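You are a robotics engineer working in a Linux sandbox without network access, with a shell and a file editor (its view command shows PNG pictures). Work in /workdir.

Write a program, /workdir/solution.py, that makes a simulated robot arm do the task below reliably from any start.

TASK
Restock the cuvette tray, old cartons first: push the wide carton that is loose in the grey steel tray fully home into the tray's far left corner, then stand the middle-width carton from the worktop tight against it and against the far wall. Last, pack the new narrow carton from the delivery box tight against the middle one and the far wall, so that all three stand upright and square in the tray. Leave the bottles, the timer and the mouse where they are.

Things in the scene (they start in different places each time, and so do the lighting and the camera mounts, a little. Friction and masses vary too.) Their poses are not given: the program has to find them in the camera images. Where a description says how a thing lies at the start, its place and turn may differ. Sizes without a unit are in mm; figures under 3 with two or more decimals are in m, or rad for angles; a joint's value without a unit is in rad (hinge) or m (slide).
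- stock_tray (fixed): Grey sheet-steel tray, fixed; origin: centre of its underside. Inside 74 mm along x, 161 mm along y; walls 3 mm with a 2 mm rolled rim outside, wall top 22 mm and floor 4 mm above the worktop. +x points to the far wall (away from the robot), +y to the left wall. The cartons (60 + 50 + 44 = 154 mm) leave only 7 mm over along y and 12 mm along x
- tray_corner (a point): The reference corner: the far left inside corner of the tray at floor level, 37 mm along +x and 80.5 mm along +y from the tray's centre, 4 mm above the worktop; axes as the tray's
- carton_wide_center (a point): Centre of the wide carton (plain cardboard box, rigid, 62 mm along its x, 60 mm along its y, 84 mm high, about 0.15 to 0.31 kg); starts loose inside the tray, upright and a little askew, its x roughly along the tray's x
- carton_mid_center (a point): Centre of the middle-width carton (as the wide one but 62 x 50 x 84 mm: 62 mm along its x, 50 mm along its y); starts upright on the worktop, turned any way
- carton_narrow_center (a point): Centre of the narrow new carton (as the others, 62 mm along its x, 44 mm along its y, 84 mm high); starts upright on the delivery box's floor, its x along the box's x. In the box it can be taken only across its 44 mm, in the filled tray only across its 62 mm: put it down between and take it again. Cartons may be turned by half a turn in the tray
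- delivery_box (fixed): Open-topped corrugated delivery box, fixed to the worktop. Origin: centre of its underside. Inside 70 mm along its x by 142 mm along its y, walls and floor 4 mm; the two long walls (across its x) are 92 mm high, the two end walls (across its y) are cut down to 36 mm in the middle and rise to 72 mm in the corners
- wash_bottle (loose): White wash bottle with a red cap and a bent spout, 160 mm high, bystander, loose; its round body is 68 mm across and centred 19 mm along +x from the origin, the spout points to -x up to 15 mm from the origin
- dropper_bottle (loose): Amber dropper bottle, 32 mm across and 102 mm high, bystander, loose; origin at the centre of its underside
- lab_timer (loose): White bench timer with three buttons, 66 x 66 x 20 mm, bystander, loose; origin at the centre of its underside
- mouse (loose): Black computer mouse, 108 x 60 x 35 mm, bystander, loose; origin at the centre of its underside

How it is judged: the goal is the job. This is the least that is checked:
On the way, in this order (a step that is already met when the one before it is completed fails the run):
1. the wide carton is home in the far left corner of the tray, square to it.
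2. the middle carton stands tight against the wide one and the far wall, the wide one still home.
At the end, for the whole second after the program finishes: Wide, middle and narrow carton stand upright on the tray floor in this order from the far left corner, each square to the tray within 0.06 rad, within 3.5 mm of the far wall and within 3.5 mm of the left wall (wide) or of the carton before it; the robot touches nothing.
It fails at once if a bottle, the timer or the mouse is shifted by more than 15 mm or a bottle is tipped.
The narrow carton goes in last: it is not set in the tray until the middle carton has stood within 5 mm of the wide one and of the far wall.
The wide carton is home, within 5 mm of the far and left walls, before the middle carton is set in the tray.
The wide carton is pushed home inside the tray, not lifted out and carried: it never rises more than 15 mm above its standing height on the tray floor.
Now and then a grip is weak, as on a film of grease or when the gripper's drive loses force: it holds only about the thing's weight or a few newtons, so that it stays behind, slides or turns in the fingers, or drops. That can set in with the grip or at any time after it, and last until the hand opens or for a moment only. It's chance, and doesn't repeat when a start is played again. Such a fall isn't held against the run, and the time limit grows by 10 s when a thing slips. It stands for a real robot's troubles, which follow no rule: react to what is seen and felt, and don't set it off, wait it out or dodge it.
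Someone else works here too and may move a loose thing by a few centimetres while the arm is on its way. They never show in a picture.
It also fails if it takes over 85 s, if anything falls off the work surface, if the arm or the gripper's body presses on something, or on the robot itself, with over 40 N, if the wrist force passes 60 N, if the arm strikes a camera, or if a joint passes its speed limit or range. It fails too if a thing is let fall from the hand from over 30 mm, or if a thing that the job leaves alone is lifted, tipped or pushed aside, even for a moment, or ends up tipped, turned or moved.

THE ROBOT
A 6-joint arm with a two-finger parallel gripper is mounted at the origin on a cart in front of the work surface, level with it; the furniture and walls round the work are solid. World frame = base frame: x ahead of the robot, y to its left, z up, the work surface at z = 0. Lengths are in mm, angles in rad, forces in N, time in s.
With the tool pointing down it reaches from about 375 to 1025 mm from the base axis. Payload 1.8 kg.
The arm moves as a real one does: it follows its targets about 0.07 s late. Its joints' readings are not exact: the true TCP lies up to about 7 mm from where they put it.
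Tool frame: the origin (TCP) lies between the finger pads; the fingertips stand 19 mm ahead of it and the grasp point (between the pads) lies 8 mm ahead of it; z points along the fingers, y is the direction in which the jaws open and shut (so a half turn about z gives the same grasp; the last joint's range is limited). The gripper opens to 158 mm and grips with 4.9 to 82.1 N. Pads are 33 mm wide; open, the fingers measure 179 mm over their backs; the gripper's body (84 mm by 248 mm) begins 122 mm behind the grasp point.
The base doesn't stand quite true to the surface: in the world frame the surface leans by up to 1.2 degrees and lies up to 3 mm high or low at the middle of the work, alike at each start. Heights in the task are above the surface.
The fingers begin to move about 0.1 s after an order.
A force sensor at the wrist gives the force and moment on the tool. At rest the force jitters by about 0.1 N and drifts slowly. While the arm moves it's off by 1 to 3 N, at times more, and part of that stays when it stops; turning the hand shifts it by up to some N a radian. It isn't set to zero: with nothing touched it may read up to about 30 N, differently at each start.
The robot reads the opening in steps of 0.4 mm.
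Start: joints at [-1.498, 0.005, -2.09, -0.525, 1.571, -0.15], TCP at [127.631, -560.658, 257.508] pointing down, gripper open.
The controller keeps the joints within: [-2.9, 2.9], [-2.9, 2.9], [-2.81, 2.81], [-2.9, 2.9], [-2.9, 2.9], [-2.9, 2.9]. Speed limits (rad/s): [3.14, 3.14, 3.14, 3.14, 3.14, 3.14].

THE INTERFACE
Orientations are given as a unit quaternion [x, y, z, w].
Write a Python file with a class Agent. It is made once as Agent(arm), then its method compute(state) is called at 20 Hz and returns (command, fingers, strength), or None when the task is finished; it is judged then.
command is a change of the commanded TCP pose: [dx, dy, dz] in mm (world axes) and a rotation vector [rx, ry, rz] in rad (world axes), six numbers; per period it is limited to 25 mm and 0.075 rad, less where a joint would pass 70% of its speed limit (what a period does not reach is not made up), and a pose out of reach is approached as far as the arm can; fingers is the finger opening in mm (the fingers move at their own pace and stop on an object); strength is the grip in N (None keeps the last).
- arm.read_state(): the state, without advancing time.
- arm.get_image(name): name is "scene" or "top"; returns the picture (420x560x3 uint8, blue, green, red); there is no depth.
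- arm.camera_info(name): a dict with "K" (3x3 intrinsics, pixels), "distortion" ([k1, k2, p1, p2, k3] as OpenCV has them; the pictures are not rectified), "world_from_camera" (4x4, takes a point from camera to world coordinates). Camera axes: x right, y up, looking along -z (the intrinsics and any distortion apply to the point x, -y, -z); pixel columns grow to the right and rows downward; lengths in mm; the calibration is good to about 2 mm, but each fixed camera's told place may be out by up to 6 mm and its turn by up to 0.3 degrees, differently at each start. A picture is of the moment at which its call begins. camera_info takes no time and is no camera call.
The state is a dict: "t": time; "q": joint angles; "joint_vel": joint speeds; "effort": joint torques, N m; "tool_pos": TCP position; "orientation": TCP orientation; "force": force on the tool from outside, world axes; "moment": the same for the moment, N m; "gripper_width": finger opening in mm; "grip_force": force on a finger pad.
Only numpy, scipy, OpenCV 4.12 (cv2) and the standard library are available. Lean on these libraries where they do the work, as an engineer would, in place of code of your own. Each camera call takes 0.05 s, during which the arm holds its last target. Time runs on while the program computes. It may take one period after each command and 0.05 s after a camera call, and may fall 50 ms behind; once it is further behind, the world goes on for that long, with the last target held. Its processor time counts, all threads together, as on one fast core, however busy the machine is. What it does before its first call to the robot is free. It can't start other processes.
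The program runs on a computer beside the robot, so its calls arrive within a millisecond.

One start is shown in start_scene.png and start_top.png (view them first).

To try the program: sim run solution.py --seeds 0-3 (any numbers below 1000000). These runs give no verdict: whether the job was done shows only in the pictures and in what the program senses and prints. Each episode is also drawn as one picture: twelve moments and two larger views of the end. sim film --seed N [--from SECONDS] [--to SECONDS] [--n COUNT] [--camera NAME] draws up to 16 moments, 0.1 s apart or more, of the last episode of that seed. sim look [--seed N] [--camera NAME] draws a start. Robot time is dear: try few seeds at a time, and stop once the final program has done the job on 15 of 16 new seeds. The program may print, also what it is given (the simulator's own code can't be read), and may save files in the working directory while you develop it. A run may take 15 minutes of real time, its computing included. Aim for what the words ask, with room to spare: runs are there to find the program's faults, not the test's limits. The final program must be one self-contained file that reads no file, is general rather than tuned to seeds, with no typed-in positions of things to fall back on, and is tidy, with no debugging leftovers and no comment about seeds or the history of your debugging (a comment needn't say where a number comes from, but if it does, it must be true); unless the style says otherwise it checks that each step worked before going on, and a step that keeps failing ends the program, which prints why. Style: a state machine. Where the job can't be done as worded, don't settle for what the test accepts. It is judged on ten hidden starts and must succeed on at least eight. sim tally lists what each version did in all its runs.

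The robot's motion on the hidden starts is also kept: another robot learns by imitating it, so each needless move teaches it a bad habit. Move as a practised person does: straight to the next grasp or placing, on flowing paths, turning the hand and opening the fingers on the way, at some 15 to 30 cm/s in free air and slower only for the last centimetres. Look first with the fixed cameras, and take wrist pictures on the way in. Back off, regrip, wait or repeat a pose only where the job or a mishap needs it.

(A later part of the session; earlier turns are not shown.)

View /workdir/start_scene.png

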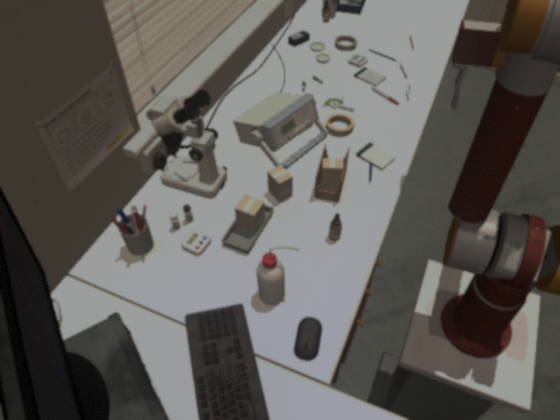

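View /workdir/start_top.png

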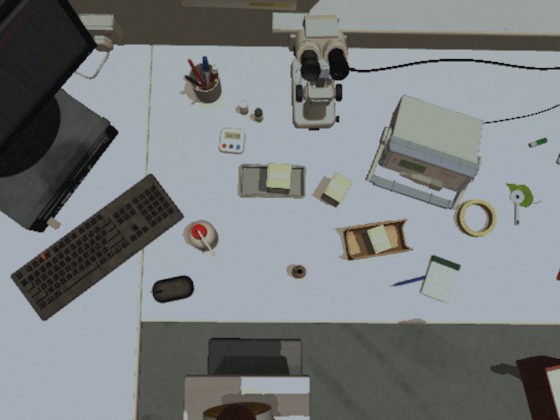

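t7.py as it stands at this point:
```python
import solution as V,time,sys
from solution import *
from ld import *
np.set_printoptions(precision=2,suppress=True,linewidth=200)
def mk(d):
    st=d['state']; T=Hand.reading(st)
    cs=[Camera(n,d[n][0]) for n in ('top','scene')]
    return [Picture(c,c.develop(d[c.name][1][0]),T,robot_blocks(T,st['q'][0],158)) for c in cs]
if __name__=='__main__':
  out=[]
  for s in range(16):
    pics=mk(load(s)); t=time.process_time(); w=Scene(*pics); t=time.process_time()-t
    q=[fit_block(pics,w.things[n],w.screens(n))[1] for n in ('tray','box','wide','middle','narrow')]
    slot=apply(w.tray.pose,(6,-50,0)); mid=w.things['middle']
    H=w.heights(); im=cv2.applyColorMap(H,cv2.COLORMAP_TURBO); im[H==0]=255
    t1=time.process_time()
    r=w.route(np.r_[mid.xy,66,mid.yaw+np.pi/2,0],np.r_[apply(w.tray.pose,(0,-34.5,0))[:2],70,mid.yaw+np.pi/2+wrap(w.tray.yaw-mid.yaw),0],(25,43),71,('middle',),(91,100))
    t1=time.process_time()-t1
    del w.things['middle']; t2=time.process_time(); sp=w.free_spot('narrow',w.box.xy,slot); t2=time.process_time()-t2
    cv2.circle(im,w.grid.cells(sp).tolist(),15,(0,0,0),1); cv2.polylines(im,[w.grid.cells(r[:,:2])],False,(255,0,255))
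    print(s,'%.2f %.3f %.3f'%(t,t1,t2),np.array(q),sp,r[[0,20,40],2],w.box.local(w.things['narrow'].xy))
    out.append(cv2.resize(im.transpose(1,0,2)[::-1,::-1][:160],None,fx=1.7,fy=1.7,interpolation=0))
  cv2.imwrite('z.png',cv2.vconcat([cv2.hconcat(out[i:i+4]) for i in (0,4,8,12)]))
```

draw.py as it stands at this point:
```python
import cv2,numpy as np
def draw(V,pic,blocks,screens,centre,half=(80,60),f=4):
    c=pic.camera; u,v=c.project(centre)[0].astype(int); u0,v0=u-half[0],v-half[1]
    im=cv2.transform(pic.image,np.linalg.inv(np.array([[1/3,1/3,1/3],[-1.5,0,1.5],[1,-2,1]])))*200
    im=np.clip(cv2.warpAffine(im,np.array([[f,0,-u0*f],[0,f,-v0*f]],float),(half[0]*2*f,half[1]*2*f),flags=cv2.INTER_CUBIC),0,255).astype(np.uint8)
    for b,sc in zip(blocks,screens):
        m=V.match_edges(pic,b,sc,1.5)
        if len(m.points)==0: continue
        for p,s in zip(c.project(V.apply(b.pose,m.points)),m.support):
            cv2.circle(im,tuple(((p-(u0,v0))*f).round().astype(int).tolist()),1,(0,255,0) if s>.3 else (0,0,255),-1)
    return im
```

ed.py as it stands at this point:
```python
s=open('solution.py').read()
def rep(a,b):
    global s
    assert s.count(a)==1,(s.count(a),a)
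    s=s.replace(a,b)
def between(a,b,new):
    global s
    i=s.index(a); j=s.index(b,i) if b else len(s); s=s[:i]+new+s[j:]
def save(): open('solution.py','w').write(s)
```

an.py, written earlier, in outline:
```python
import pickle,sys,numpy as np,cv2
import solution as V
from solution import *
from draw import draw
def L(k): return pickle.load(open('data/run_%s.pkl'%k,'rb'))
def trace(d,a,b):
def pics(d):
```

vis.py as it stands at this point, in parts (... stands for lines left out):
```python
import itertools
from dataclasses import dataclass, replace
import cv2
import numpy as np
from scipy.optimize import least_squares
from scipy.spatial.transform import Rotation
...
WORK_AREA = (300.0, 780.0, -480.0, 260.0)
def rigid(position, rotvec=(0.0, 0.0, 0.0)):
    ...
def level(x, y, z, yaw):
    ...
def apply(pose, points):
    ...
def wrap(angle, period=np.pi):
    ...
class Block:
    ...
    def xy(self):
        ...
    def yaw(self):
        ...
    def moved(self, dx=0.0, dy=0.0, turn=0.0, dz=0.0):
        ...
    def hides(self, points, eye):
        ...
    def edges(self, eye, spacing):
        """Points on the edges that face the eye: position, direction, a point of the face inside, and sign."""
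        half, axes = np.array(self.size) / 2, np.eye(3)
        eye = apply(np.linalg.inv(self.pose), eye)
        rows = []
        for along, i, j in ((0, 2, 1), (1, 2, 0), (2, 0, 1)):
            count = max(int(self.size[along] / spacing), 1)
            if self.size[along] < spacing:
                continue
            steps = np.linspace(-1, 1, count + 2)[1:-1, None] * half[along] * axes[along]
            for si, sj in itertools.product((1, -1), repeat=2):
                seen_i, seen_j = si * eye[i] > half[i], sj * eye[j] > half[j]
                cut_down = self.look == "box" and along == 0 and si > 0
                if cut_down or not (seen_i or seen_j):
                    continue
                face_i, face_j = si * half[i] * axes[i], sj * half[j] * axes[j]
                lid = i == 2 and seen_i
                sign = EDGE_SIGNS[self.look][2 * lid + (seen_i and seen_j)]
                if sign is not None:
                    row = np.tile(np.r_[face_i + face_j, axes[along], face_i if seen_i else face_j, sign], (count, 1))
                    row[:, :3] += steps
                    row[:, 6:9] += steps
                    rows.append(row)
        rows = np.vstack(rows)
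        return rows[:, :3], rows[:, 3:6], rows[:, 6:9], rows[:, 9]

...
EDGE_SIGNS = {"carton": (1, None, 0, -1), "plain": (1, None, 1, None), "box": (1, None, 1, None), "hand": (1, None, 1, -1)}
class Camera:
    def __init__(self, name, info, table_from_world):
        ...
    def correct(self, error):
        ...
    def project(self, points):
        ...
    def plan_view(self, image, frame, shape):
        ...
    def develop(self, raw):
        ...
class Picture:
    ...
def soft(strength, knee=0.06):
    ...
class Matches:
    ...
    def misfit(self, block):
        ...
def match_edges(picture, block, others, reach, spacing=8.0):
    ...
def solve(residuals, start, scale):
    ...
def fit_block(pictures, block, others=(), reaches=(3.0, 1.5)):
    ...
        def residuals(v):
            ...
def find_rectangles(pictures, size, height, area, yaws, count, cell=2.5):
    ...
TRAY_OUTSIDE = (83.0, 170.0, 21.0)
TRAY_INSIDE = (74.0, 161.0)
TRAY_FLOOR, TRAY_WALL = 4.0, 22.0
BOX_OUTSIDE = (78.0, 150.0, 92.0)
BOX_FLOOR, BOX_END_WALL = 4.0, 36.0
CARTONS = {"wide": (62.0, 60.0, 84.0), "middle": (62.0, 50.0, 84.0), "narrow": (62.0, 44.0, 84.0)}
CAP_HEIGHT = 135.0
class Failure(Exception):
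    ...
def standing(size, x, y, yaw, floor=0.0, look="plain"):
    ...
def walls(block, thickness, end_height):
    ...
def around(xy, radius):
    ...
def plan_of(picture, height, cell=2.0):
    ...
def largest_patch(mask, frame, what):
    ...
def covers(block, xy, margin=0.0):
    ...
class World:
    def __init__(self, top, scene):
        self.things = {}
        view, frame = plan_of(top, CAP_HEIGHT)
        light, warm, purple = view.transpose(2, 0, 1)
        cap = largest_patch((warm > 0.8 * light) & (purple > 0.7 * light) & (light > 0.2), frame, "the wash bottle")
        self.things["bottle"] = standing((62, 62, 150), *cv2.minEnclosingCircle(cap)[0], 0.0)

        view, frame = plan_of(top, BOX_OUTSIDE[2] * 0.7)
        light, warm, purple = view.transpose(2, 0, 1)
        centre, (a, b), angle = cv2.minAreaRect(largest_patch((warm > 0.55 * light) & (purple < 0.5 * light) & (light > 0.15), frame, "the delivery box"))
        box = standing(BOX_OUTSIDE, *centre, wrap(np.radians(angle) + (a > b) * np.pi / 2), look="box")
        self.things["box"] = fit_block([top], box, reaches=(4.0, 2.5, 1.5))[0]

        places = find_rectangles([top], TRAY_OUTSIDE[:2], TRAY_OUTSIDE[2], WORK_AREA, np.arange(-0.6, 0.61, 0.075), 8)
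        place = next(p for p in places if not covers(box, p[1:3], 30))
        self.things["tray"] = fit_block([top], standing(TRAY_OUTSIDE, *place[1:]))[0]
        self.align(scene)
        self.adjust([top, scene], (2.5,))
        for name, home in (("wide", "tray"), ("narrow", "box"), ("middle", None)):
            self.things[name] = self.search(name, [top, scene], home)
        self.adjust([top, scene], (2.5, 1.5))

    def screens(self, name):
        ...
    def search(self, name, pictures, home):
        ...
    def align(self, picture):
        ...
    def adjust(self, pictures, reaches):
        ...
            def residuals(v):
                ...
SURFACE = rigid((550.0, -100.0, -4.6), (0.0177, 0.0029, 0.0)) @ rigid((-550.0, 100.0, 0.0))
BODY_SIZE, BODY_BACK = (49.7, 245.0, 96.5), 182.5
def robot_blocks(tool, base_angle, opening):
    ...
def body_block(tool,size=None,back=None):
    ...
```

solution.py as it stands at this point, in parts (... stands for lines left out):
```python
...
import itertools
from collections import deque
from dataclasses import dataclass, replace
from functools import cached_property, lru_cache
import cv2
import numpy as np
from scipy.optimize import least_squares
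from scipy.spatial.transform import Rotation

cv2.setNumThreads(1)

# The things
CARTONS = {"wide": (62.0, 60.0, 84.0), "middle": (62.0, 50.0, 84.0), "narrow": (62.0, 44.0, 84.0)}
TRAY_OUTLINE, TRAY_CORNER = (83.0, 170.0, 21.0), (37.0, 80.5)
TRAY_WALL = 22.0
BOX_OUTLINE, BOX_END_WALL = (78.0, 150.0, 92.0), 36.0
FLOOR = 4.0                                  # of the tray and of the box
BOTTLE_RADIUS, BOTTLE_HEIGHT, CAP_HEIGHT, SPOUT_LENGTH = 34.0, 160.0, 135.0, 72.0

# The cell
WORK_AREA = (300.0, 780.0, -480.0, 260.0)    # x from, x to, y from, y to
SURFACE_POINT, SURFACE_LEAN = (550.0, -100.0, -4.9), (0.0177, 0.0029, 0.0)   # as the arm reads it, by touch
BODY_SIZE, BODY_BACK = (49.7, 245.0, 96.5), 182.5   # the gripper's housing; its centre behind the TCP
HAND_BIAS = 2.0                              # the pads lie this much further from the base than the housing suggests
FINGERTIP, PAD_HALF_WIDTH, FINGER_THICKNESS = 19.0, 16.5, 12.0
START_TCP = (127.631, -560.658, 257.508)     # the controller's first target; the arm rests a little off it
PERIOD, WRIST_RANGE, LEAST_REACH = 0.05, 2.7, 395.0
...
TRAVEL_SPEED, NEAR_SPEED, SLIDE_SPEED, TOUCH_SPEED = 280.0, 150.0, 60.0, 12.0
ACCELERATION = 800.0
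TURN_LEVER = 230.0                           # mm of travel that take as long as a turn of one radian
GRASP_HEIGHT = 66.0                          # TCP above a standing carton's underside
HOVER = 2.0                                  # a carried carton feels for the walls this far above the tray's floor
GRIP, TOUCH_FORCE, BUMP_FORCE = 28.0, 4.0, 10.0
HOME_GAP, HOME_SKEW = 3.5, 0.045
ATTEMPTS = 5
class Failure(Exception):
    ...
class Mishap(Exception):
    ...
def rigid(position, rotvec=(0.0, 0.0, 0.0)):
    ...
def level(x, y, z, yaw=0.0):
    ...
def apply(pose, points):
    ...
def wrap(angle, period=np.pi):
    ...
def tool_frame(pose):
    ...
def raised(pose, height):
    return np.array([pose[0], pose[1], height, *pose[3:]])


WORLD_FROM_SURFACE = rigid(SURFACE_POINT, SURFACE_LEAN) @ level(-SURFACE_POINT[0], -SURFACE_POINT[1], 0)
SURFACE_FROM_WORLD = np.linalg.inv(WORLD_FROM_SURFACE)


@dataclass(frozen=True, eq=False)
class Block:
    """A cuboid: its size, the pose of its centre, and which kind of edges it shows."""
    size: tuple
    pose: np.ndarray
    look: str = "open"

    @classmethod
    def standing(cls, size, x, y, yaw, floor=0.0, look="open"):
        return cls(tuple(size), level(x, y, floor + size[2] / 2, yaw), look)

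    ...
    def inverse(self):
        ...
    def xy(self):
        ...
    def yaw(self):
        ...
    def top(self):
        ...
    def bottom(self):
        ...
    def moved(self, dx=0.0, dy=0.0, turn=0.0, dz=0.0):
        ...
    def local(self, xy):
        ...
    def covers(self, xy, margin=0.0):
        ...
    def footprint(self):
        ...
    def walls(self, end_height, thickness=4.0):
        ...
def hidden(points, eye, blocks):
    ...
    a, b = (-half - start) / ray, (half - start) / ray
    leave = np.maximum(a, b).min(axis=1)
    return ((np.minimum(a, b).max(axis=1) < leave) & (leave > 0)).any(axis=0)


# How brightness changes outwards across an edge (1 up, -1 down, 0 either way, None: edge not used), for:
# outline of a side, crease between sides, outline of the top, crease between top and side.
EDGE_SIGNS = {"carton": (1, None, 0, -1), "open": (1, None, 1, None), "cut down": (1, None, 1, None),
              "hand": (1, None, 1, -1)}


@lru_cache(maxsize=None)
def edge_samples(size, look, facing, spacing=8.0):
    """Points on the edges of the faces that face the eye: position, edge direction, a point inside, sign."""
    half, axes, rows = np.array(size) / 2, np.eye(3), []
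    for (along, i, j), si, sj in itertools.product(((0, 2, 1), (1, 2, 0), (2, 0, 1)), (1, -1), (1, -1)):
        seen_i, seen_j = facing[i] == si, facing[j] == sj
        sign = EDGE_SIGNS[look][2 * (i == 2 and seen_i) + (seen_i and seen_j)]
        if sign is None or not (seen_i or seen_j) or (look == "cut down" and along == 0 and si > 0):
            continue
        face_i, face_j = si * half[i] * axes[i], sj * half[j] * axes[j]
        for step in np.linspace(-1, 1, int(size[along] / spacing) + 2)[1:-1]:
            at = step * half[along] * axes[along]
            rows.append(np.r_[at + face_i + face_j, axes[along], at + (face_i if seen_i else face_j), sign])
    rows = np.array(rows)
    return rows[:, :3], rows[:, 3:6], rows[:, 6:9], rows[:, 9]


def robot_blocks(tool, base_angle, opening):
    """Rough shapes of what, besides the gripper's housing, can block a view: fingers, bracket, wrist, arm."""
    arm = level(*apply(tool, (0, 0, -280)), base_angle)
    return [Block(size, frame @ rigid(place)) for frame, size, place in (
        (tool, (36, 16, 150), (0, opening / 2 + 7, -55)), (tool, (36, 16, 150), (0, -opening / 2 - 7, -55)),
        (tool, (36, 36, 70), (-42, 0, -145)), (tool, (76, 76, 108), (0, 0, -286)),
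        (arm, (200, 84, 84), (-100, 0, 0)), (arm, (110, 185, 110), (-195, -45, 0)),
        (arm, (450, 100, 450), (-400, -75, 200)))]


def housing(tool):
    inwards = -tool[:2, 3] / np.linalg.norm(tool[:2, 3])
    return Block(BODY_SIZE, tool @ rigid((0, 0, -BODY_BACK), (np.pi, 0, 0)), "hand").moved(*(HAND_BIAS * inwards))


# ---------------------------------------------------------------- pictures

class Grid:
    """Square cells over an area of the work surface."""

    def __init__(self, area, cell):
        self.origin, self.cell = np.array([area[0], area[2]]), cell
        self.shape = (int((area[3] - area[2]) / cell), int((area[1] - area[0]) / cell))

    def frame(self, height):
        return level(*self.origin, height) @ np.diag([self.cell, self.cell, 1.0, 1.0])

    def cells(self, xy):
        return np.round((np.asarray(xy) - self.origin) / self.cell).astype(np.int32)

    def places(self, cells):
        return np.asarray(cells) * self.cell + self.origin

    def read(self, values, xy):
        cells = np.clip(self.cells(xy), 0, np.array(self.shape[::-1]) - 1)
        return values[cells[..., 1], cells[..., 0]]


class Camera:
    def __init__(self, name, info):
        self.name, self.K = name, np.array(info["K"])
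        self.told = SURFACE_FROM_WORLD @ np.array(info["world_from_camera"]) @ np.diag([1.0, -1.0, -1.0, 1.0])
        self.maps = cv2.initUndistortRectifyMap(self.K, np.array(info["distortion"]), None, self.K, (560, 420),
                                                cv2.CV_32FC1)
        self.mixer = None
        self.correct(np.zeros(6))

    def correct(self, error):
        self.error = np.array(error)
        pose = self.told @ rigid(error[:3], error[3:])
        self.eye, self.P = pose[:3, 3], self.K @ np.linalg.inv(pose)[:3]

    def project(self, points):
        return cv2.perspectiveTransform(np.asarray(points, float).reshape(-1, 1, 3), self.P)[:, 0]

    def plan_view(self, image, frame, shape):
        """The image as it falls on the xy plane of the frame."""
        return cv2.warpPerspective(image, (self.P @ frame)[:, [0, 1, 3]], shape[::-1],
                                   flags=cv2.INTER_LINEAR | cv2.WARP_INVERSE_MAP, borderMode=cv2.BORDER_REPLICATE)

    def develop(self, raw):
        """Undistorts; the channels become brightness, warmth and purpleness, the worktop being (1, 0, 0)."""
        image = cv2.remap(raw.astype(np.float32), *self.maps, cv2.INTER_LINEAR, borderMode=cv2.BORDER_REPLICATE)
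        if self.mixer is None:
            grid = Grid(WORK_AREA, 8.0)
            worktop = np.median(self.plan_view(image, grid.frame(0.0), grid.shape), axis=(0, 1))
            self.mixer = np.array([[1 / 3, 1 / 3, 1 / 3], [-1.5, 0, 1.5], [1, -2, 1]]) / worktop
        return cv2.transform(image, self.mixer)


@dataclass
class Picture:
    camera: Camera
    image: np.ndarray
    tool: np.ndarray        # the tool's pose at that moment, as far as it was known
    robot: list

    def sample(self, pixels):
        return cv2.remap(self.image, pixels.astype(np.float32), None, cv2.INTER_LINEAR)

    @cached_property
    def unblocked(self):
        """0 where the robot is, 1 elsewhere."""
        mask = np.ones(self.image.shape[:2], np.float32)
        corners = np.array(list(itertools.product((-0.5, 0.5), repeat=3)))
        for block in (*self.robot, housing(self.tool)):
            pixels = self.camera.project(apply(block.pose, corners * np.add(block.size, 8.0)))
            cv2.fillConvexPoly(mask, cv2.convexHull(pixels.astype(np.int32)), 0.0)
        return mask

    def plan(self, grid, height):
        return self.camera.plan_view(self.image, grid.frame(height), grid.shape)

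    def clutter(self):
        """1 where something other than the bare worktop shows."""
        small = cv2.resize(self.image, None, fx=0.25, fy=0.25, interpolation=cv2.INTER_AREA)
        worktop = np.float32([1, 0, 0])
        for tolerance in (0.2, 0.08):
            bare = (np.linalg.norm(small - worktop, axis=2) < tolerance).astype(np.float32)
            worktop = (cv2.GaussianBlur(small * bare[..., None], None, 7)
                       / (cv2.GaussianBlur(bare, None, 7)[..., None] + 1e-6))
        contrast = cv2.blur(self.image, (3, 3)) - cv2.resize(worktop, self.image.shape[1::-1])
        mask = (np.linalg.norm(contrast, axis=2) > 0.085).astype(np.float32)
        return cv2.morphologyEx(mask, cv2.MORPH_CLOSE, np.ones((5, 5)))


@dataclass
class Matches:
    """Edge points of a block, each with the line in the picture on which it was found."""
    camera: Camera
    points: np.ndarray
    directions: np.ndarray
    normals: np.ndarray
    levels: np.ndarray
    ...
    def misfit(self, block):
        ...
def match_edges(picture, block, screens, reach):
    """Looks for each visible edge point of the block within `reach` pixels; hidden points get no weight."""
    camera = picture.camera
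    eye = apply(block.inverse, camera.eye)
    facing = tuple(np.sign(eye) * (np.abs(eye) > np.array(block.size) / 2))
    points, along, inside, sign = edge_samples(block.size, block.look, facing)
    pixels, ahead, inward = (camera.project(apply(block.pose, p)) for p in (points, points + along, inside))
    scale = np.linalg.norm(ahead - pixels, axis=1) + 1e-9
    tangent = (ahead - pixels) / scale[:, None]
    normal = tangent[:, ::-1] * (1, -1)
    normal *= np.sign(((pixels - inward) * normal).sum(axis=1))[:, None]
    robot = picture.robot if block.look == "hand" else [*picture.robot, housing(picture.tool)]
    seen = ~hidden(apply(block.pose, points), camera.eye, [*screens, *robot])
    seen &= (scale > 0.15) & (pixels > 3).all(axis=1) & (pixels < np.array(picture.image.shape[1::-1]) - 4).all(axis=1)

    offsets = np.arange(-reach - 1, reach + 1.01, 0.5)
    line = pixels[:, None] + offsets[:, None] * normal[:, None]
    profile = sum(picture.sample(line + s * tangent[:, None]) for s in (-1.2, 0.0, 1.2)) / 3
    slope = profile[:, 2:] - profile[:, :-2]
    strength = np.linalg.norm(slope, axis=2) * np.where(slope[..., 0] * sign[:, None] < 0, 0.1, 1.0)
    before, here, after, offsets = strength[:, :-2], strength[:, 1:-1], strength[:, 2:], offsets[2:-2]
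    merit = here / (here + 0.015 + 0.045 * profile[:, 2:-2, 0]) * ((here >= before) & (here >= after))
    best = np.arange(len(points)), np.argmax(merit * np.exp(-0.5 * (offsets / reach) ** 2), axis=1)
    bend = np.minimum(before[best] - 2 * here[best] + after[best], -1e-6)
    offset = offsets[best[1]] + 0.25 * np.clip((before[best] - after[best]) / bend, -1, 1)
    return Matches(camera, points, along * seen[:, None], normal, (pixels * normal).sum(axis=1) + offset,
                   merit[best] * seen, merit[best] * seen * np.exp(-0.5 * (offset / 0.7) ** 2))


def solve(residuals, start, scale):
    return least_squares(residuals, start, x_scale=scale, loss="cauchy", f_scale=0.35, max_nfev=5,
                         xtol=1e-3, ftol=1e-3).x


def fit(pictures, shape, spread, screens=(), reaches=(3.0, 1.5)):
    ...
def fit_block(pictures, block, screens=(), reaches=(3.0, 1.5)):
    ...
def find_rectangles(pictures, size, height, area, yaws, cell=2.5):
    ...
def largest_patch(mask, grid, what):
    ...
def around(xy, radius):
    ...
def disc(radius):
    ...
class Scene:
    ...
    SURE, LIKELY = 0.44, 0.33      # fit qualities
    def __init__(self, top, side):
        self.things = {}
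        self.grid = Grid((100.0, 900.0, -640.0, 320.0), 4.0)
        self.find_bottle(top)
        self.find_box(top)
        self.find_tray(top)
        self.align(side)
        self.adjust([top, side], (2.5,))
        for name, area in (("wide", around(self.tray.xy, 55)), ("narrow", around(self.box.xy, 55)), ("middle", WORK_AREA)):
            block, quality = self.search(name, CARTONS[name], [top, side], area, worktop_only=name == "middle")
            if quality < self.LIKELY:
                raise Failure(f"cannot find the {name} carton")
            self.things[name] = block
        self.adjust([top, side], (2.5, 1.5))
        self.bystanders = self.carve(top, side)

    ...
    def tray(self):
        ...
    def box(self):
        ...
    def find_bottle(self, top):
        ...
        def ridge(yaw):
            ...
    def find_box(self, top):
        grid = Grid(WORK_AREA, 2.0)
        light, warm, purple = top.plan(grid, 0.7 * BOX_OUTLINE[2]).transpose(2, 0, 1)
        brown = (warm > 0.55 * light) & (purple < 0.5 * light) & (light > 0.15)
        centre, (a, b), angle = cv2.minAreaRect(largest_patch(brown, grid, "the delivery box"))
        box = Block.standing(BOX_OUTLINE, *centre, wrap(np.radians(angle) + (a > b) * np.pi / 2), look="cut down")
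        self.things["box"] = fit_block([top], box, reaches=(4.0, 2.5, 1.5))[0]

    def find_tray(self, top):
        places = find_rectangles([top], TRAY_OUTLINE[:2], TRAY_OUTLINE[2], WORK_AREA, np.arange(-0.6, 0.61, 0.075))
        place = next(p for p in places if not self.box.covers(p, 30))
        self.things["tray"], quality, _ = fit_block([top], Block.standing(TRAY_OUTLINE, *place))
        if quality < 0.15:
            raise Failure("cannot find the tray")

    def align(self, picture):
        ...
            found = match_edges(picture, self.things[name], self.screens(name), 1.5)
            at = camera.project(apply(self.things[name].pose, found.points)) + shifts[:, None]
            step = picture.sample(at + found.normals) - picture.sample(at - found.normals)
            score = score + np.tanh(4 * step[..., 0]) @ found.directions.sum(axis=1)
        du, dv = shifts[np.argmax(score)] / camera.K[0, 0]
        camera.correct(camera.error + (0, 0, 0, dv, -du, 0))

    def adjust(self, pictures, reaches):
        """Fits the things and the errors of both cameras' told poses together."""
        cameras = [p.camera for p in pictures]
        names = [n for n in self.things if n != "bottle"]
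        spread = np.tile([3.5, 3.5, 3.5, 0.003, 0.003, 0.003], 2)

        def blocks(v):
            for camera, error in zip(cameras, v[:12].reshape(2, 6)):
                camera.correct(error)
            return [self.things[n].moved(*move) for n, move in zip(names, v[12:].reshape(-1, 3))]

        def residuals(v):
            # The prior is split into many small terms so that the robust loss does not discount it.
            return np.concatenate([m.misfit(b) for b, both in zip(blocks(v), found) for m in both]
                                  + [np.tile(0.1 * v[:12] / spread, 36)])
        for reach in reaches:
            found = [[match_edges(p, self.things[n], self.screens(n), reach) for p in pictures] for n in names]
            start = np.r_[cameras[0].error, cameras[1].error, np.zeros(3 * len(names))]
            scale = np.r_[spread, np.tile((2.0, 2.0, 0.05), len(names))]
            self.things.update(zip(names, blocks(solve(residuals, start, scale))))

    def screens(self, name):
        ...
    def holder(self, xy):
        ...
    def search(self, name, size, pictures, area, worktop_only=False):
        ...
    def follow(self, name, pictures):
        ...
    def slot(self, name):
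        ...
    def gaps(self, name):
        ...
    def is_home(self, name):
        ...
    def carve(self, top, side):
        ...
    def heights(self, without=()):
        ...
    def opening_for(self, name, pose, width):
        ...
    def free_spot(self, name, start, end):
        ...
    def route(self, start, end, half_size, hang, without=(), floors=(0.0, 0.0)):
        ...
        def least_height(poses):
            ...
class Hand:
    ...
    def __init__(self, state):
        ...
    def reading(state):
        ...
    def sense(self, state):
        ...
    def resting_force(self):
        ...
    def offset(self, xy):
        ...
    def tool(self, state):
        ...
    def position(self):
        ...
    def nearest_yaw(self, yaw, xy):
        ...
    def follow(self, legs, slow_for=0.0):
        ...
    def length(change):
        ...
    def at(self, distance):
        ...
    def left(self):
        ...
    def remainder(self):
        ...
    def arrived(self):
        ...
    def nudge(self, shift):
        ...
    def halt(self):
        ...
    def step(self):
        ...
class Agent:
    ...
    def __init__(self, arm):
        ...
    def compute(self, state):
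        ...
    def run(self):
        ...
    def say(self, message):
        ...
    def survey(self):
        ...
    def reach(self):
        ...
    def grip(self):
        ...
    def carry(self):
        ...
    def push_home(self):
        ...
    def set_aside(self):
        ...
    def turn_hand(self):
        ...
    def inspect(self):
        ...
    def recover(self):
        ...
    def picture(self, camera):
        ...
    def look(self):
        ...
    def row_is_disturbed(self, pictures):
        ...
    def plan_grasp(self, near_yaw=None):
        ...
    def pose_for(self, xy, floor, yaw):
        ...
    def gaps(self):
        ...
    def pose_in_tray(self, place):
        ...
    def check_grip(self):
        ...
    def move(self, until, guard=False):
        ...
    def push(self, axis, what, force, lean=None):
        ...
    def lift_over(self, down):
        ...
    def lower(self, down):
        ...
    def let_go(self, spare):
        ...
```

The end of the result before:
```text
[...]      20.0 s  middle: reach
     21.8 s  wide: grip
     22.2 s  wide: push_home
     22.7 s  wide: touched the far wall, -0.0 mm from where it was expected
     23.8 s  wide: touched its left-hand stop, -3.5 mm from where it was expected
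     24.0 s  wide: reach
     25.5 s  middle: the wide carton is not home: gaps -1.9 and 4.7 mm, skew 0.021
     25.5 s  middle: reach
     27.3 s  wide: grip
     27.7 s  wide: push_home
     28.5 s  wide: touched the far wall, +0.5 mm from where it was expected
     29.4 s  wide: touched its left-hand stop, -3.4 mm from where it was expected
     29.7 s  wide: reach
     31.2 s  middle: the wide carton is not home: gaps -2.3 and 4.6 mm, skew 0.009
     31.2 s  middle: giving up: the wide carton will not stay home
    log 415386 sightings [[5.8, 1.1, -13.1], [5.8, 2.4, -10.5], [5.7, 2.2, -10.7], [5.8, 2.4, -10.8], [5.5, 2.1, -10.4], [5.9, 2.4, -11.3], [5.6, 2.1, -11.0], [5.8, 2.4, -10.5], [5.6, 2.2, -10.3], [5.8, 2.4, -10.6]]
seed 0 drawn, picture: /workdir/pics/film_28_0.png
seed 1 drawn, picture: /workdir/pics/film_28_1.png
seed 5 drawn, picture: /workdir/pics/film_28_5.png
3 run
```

```bash
cd /workdir; cat > t10.py <<'E'
from t7 import *
from draw import draw
rows=[]
for s in map(int,sys.argv[1:]):
    ps=mk(load(s)); w=Scene(*ps); t=w.tray
    inner=Block((74,161,18),t.pose@rigid((0,0,2.5)))
    row=[]
    for p in ps:
        im=draw(V,p,[t],[w.screens('tray')],t.pose[:3,3],(42,30 ),9)
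        u,v=p.camera.project(t.pose[:3,3])[0].astype(int)
        for z,col in ((22,(255,255,0)),(4,(255,0,255))):
          for sx,sy in itertools.product((1,-1),repeat=2):
            q=(p.camera.project(apply(t.pose,(37*sx,80.5*sy,z-10.5)))[0]-(u-42,v-30))*9; cv2.circle(im,q.astype(int).tolist(),2,col,-1)
        row.append(im)
    rows.append(cv2.hconcat(row))
cv2.imwrite('z.png',cv2.vconcat(rows))
E
python3 t10.py 1 0 5 9
```

View /workdir/z.png

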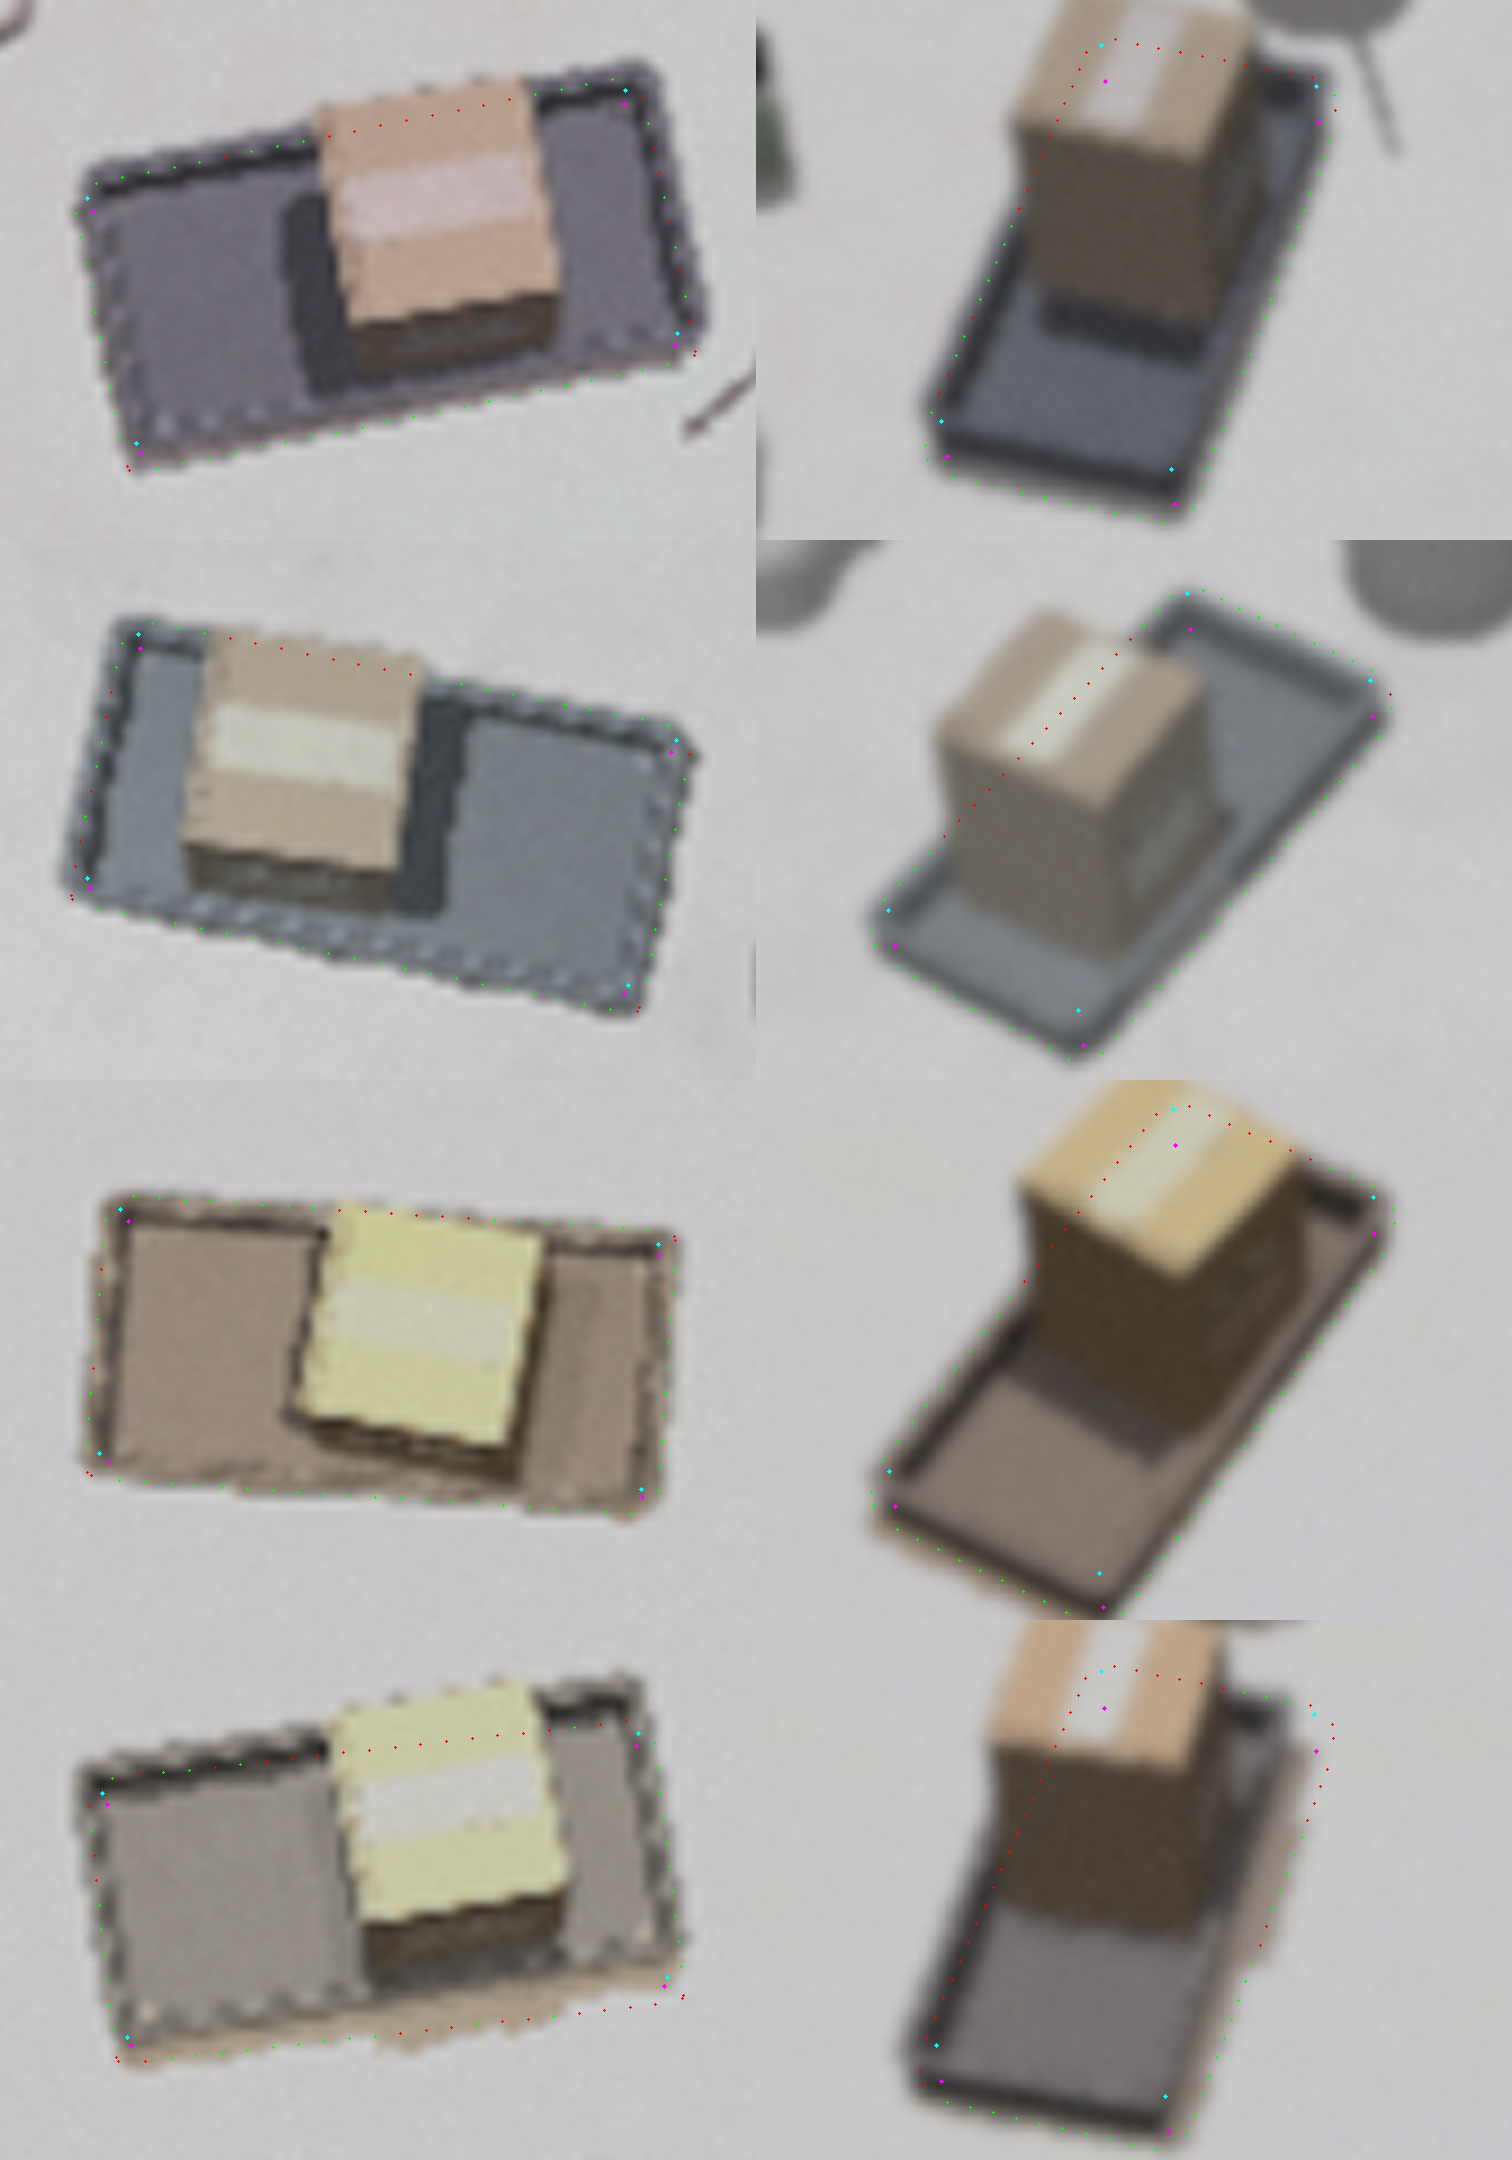

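```bash
cd /workdir; python3 - <<'E'
from ed import *
rep('''TRAY_OUTLINE, TRAY_CORNER = (83.0, 170.0, 21.0), (37.0, 80.5)
TRAY_WALL = 22.0''','''TRAY_OUTLINE, TRAY_CORNER, TRAY_WALL = (84.0, 171.0, 22.0), (37.0, 80.5), 22.0''')
rep('''def robot_blocks(''','''def tray_samples(eye, spacing=8.0):
    """As edge_samples, for the tray. Its upright faces show as dark bands, which no shadow outside can mimic."""
    rows = []
    for i, side in itertools.product((0, 1), (1, -1)):
        out, along = side * np.eye(3)[i], np.eye(3)[1 - i]
        slant = (eye @ out - TRAY_CORNER[i]) / eye[2]
        if slant > 0.16:            # (distance from the wall's inner face, height, sign)
            profile = [(RIM, 20.0, -1), (3.0, 0.0, 1)]
        elif slant < -0.1:
            profile = [(RIM, 20.5, 1), (0.0, 21.5, 1), (0.0, FLOOR, -1)]
        else:
            profile = [(RIM, 20.0, 1)]
        reach = TRAY_CORNER[1 - i] - 4
        for (offset, z, sign), step in itertools.product(profile, np.linspace(-reach, reach, int(2 * reach / spacing))):
            at = (TRAY_CORNER[i] + offset) * out + step * along + (0, 0, z - TRAY_WALL / 2)
            rows.append(np.r_[at, along, at - 10 * out, sign])
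    rows = np.array(rows)
    return rows[:, :3], rows[:, 3:6], rows[:, 6:9], rows[:, 9]

RIM=5.0
def robot_blocks(''')
rep('''    points, along, inside, sign = edge_samples(block.size, block.look, facing)''','''    points, along, inside, sign = tray_samples(eye) if block.look == "tray" else edge_samples(block.size, block.look, facing)''')
rep('''EDGE_SIGNS = {"carton": (1, None, 0, -1), "open": (1, None, 1, None), "cut down": (1, None, 1, None),
              "hand": (1, None, 1, -1)}''','''EDGE_SIGNS = {"carton": (1, None, 0, -1), "box": (1, None, 1, None), "hand": (1, None, 1, -1)}''')
rep('look == "cut down" and','look == "box" and')
rep('look="cut down")','look="box")')
rep('look: str = "open"','look: str = None')
rep('look="open"','look=None')
rep('''    normals: np.ndarray
''','''    normals: np.ndarray     # in the picture, towards the brighter side
''')
rep('''    normal *= np.sign(((pixels - inward) * normal).sum(axis=1))[:, None]''','''    normal *= (np.sign(((pixels - inward) * normal).sum(axis=1)) * np.where(sign < 0, -1, 1))[:, None]''')
rep('''np.where(slope[..., 0] * sign[:, None] < 0, 0.1, 1.0)''','''np.where((slope[..., 0] < 0) & (sign != 0)[:, None], 0.1, 1.0)''')
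rep('''def solve(residuals''','''def edge_scores(picture, block, screens, shifts):
    """How well the block's edges show when its outline is shifted in the picture by each of the shifts."""
    found = match_edges(picture, block, screens, 1.5)
    at = picture.camera.project(apply(block.pose, found.points)) + shifts[:, None]
    step = picture.sample(at + 0.7 * found.normals)[..., 0] - picture.sample(at - 0.7 * found.normals)[..., 0]
    return np.tanh(7 * step) @ found.directions.sum(axis=1)


def solve(residuals''')
between('''        self.things["tray"], quality, _ =''','''    def adjust(''','''        self.things["tray"] = Block.standing(TRAY_OUTLINE, *place, look="tray")
        if self.settle_tray([top], 16.0, 0.09) < 0.2:
            raise Failure("cannot find the tray")

    def settle_tray(self, pictures, distance, turn):
        """Tries all nearby poses, since the tray's parallel edges and its shadow would trap a local fit."""
        moves = np.array(list(itertools.product(np.linspace(-distance, distance, 21), repeat=2)))
        centre, screens = self.tray.pose[:3, 3], self.screens("tray")
        shifts = [p.camera.project(centre + np.pad(moves, ((0, 0), (0, 1)))) - p.camera.project(centre) for p in pictures]
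        turns = np.arange(-turn, turn + 1e-6, 0.015)
        scores = np.array([sum(edge_scores(p, self.tray.moved(turn=t), screens, s) for p, s in zip(pictures, shifts))
                           for t in turns])
        i, j = np.unravel_index(np.argmax(scores), scores.shape)
        self.things["tray"], quality, _ = fit_block(pictures, self.tray.moved(*moves[j], turns[i]), screens, (1.5,))
        return quality

    def align(self, picture):
        """Turns the picture's camera so that the edges of the tray and the box fall where it shows them."""
        camera = picture.camera
        shifts = np.array(list(itertools.product(np.arange(-10, 10.1, 0.5), repeat=2)))
        scores = sum(edge_scores(picture, self.things[n], self.screens(n), shifts) for n in ("tray", "box"))
        du, dv = shifts[np.argmax(scores)] / camera.K[0, 0]
        camera.correct(camera.error + (0, 0, 0, dv, -du, 0))

''')
rep('''        self.adjust([top, side], (2.5,))
''','''        self.adjust([top, side], (1.5,))
''')
rep('''        self.adjust([top, side], (2.5, 1.5))''','''        self.adjust([top, side], (1.5,))
        self.settle_tray([top, side], 6.0, 0.03)
        self.adjust([top, side], (1.5,))''')
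rep('''            if quality < self.LIKELY:
                raise Failure(f"cannot find the {name} carton")
            self.things[name] = block
        self.adjust''','''            if quality < 0.25:
                raise Failure(f"cannot find the {name} carton")
            self.things[name] = block
        self.adjust''')
save()
E
cat > t11.py <<'E'
from an import *
from t7 import mk,load
np.set_printoptions(precision=2)
for rim in (5.0,6.0):
  V.RIM=rim; print('rim',rim)
  for k in (415608,391984,415386):
    d=L(k); P=pics(d)
    for p in P[:2]: p.camera.correct(np.zeros(6))
    w=Scene(*P[:2]); t,ids,bl,r=[f for f in d['fits'] if f[0]>7.5 and f[2][0][0]==CARTONS['wide']][0]
    w.things['wide']=Block(*bl[0]); b,q,n=fit_block([P[i] for i in ids],w.things['wide'],w.screens('wide'))
    print(k,w.tray.local(b.xy)-(6,50.5),round(wrap(b.yaw-w.tray.yaw),3),round(q,2))
  D=[]
  for s in range(16):
    ps=mk(load(s)); w=Scene(*ps); o=[]
    for p in ps:
        b,q,n=fit_block([p],w.tray,w.screens('tray'),(1.5,)); o+=[*w.tray.local(b.xy),(b.yaw-w.tray.yaw)*100,q]
    D.append(o+[fit_block(ps,w.things[n],w.screens(n))[1] for n in CARTONS])
  print(np.array(D))
E
python3 t11.py; python3 t10.py 1 2 4 9
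```

View /workdir/z.png

```text
rim 5.0
415608 [-0.34  0.26] 0.007 0.52
391984 [-1.22  0.17] 0.012 0.66
415386 [-0.53  0.03] 0.015 0.59
[[-0.08  0.98  0.55  0.36  0.   -0.1  -0.14  0.53  0.6   0.51  0.52]
 [ 0.26  0.07  0.16  0.38 -0.98 -0.25 -1.52  0.32  0.56  0.64  0.43]
 [-0.65 -0.51  0.41  0.34  0.31  0.31  0.16  0.45  0.6   0.62  0.46]
 [ 0.95 -0.44 -0.32  0.48 -0.16  0.2  -0.01  0.42  0.57  0.62  0.6 ]
 [-0.82 -0.38 -0.48  0.47  0.13  0.18  0.24  0.51  0.59  0.7   0.52]
 [-0.32 -0.51 -0.01  0.51  0.11  0.28  0.02  0.6   0.66  0.69  0.6 ]
 [-0.85 -0.32  1.34  0.44 -0.01  0.   -0.47  0.43  0.62  0.64  0.57]
 [ 0.05 -0.37  0.35  0.47 -0.15  0.26 -0.31  0.56  0.58  0.63  0.62]
 [-0.24 -0.75 -0.27  0.5   0.04  0.53 -0.09  0.41  0.59  0.63  0.54]
 [-0.65  0.15  0.64  0.49  1.08 -0.01 -1.68  0.33  0.6   0.63  0.58]
 [-0.95 -0.05 -0.09  0.39  0.41  0.08  0.23  0.25  0.54  0.59  0.51]
 [-0.16  0.89 -0.33  0.5   0.16 -0.23  0.33  0.38  0.48  0.56  0.53]
 [-0.23  0.12  0.23  0.44  0.01 -0.15 -0.09  0.53  0.61  0.68  0.62]
 [-0.2  -0.8  -0.07  0.43  0.19  0.45  0.38  0.47  0.58  0.6   0.42]
 [-0.15 -0.61  0.17  0.47  0.14  0.57 -0.16  0.33  0.5   0.63  0.53]
 [-0.44  0.1  -0.19  0.44  0.13 -0.13 -0.07  0.56  0.64  0.61  0.58]]
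rim 6.0
415608 [0.04 0.67] 0.007 0.52
391984 [-1.25  0.26] 0.014 0.66
415386 [ 0.18 -1.25] 0.015 0.6
[[-0.4  -0.15  0.7   0.51  0.28  0.01 -0.21  0.51  0.61  0.5   0.52]
 [ 0.42  0.39  0.23  0.4  -0.85 -2.07 -0.95  0.32  0.56  0.59  0.43]
 [-0.11  0.02  0.11  0.38  0.15  0.02 -0.08  0.44  0.61  0.62  0.47]
 [ 0.38 -0.4  -0.05  0.64 -0.26  0.57 -0.11  0.46  0.57  0.62  0.6 ]
 [ 0.15 -0.27  0.17  0.52 -0.06  0.33 -0.14  0.46  0.6   0.7   0.52]
 [-0.16 -0.16  0.05  0.57  0.2   0.19 -0.06  0.54  0.66  0.69  0.6 ]
 [ 0.13 -0.2  -0.34  0.56 -0.1   0.15  0.01  0.42  0.63  0.64  0.57]
 [-0.05  0.02  0.21  0.48 -0.15 -0.01 -0.3   0.52  0.57  0.63  0.62]
 [ 0.11 -0.11  0.24  0.62 -0.13  0.02 -0.19  0.43  0.6   0.62  0.55]
 [-0.03 -0.02 -0.6   0.54  0.22  0.02  0.57  0.33  0.59  0.63  0.59]
 [-0.32  0.27  0.03  0.46  0.34 -0.57  0.13  0.25  0.54  0.59  0.51]
 [-0.09  0.03 -0.22  0.61  0.33 -0.11  0.67  0.39  0.48  0.56  0.53]
 [-0.18  0.29  0.06  0.54  0.34 -0.52 -0.26  0.51  0.6   0.63  0.61]
 [-0.17 -0.3  -0.28  0.47  0.46  1.43  1.21  0.43  0.55  0.57  0.34]
 [-0.08 -0.1   0.09  0.54  0.15  0.29 -0.07  0.35  0.5   0.63  0.53]
 [-0.72  0.26 -0.53  0.54  0.45 -0.51 -0.19  0.52  0.64  0.59  0.58]]
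```

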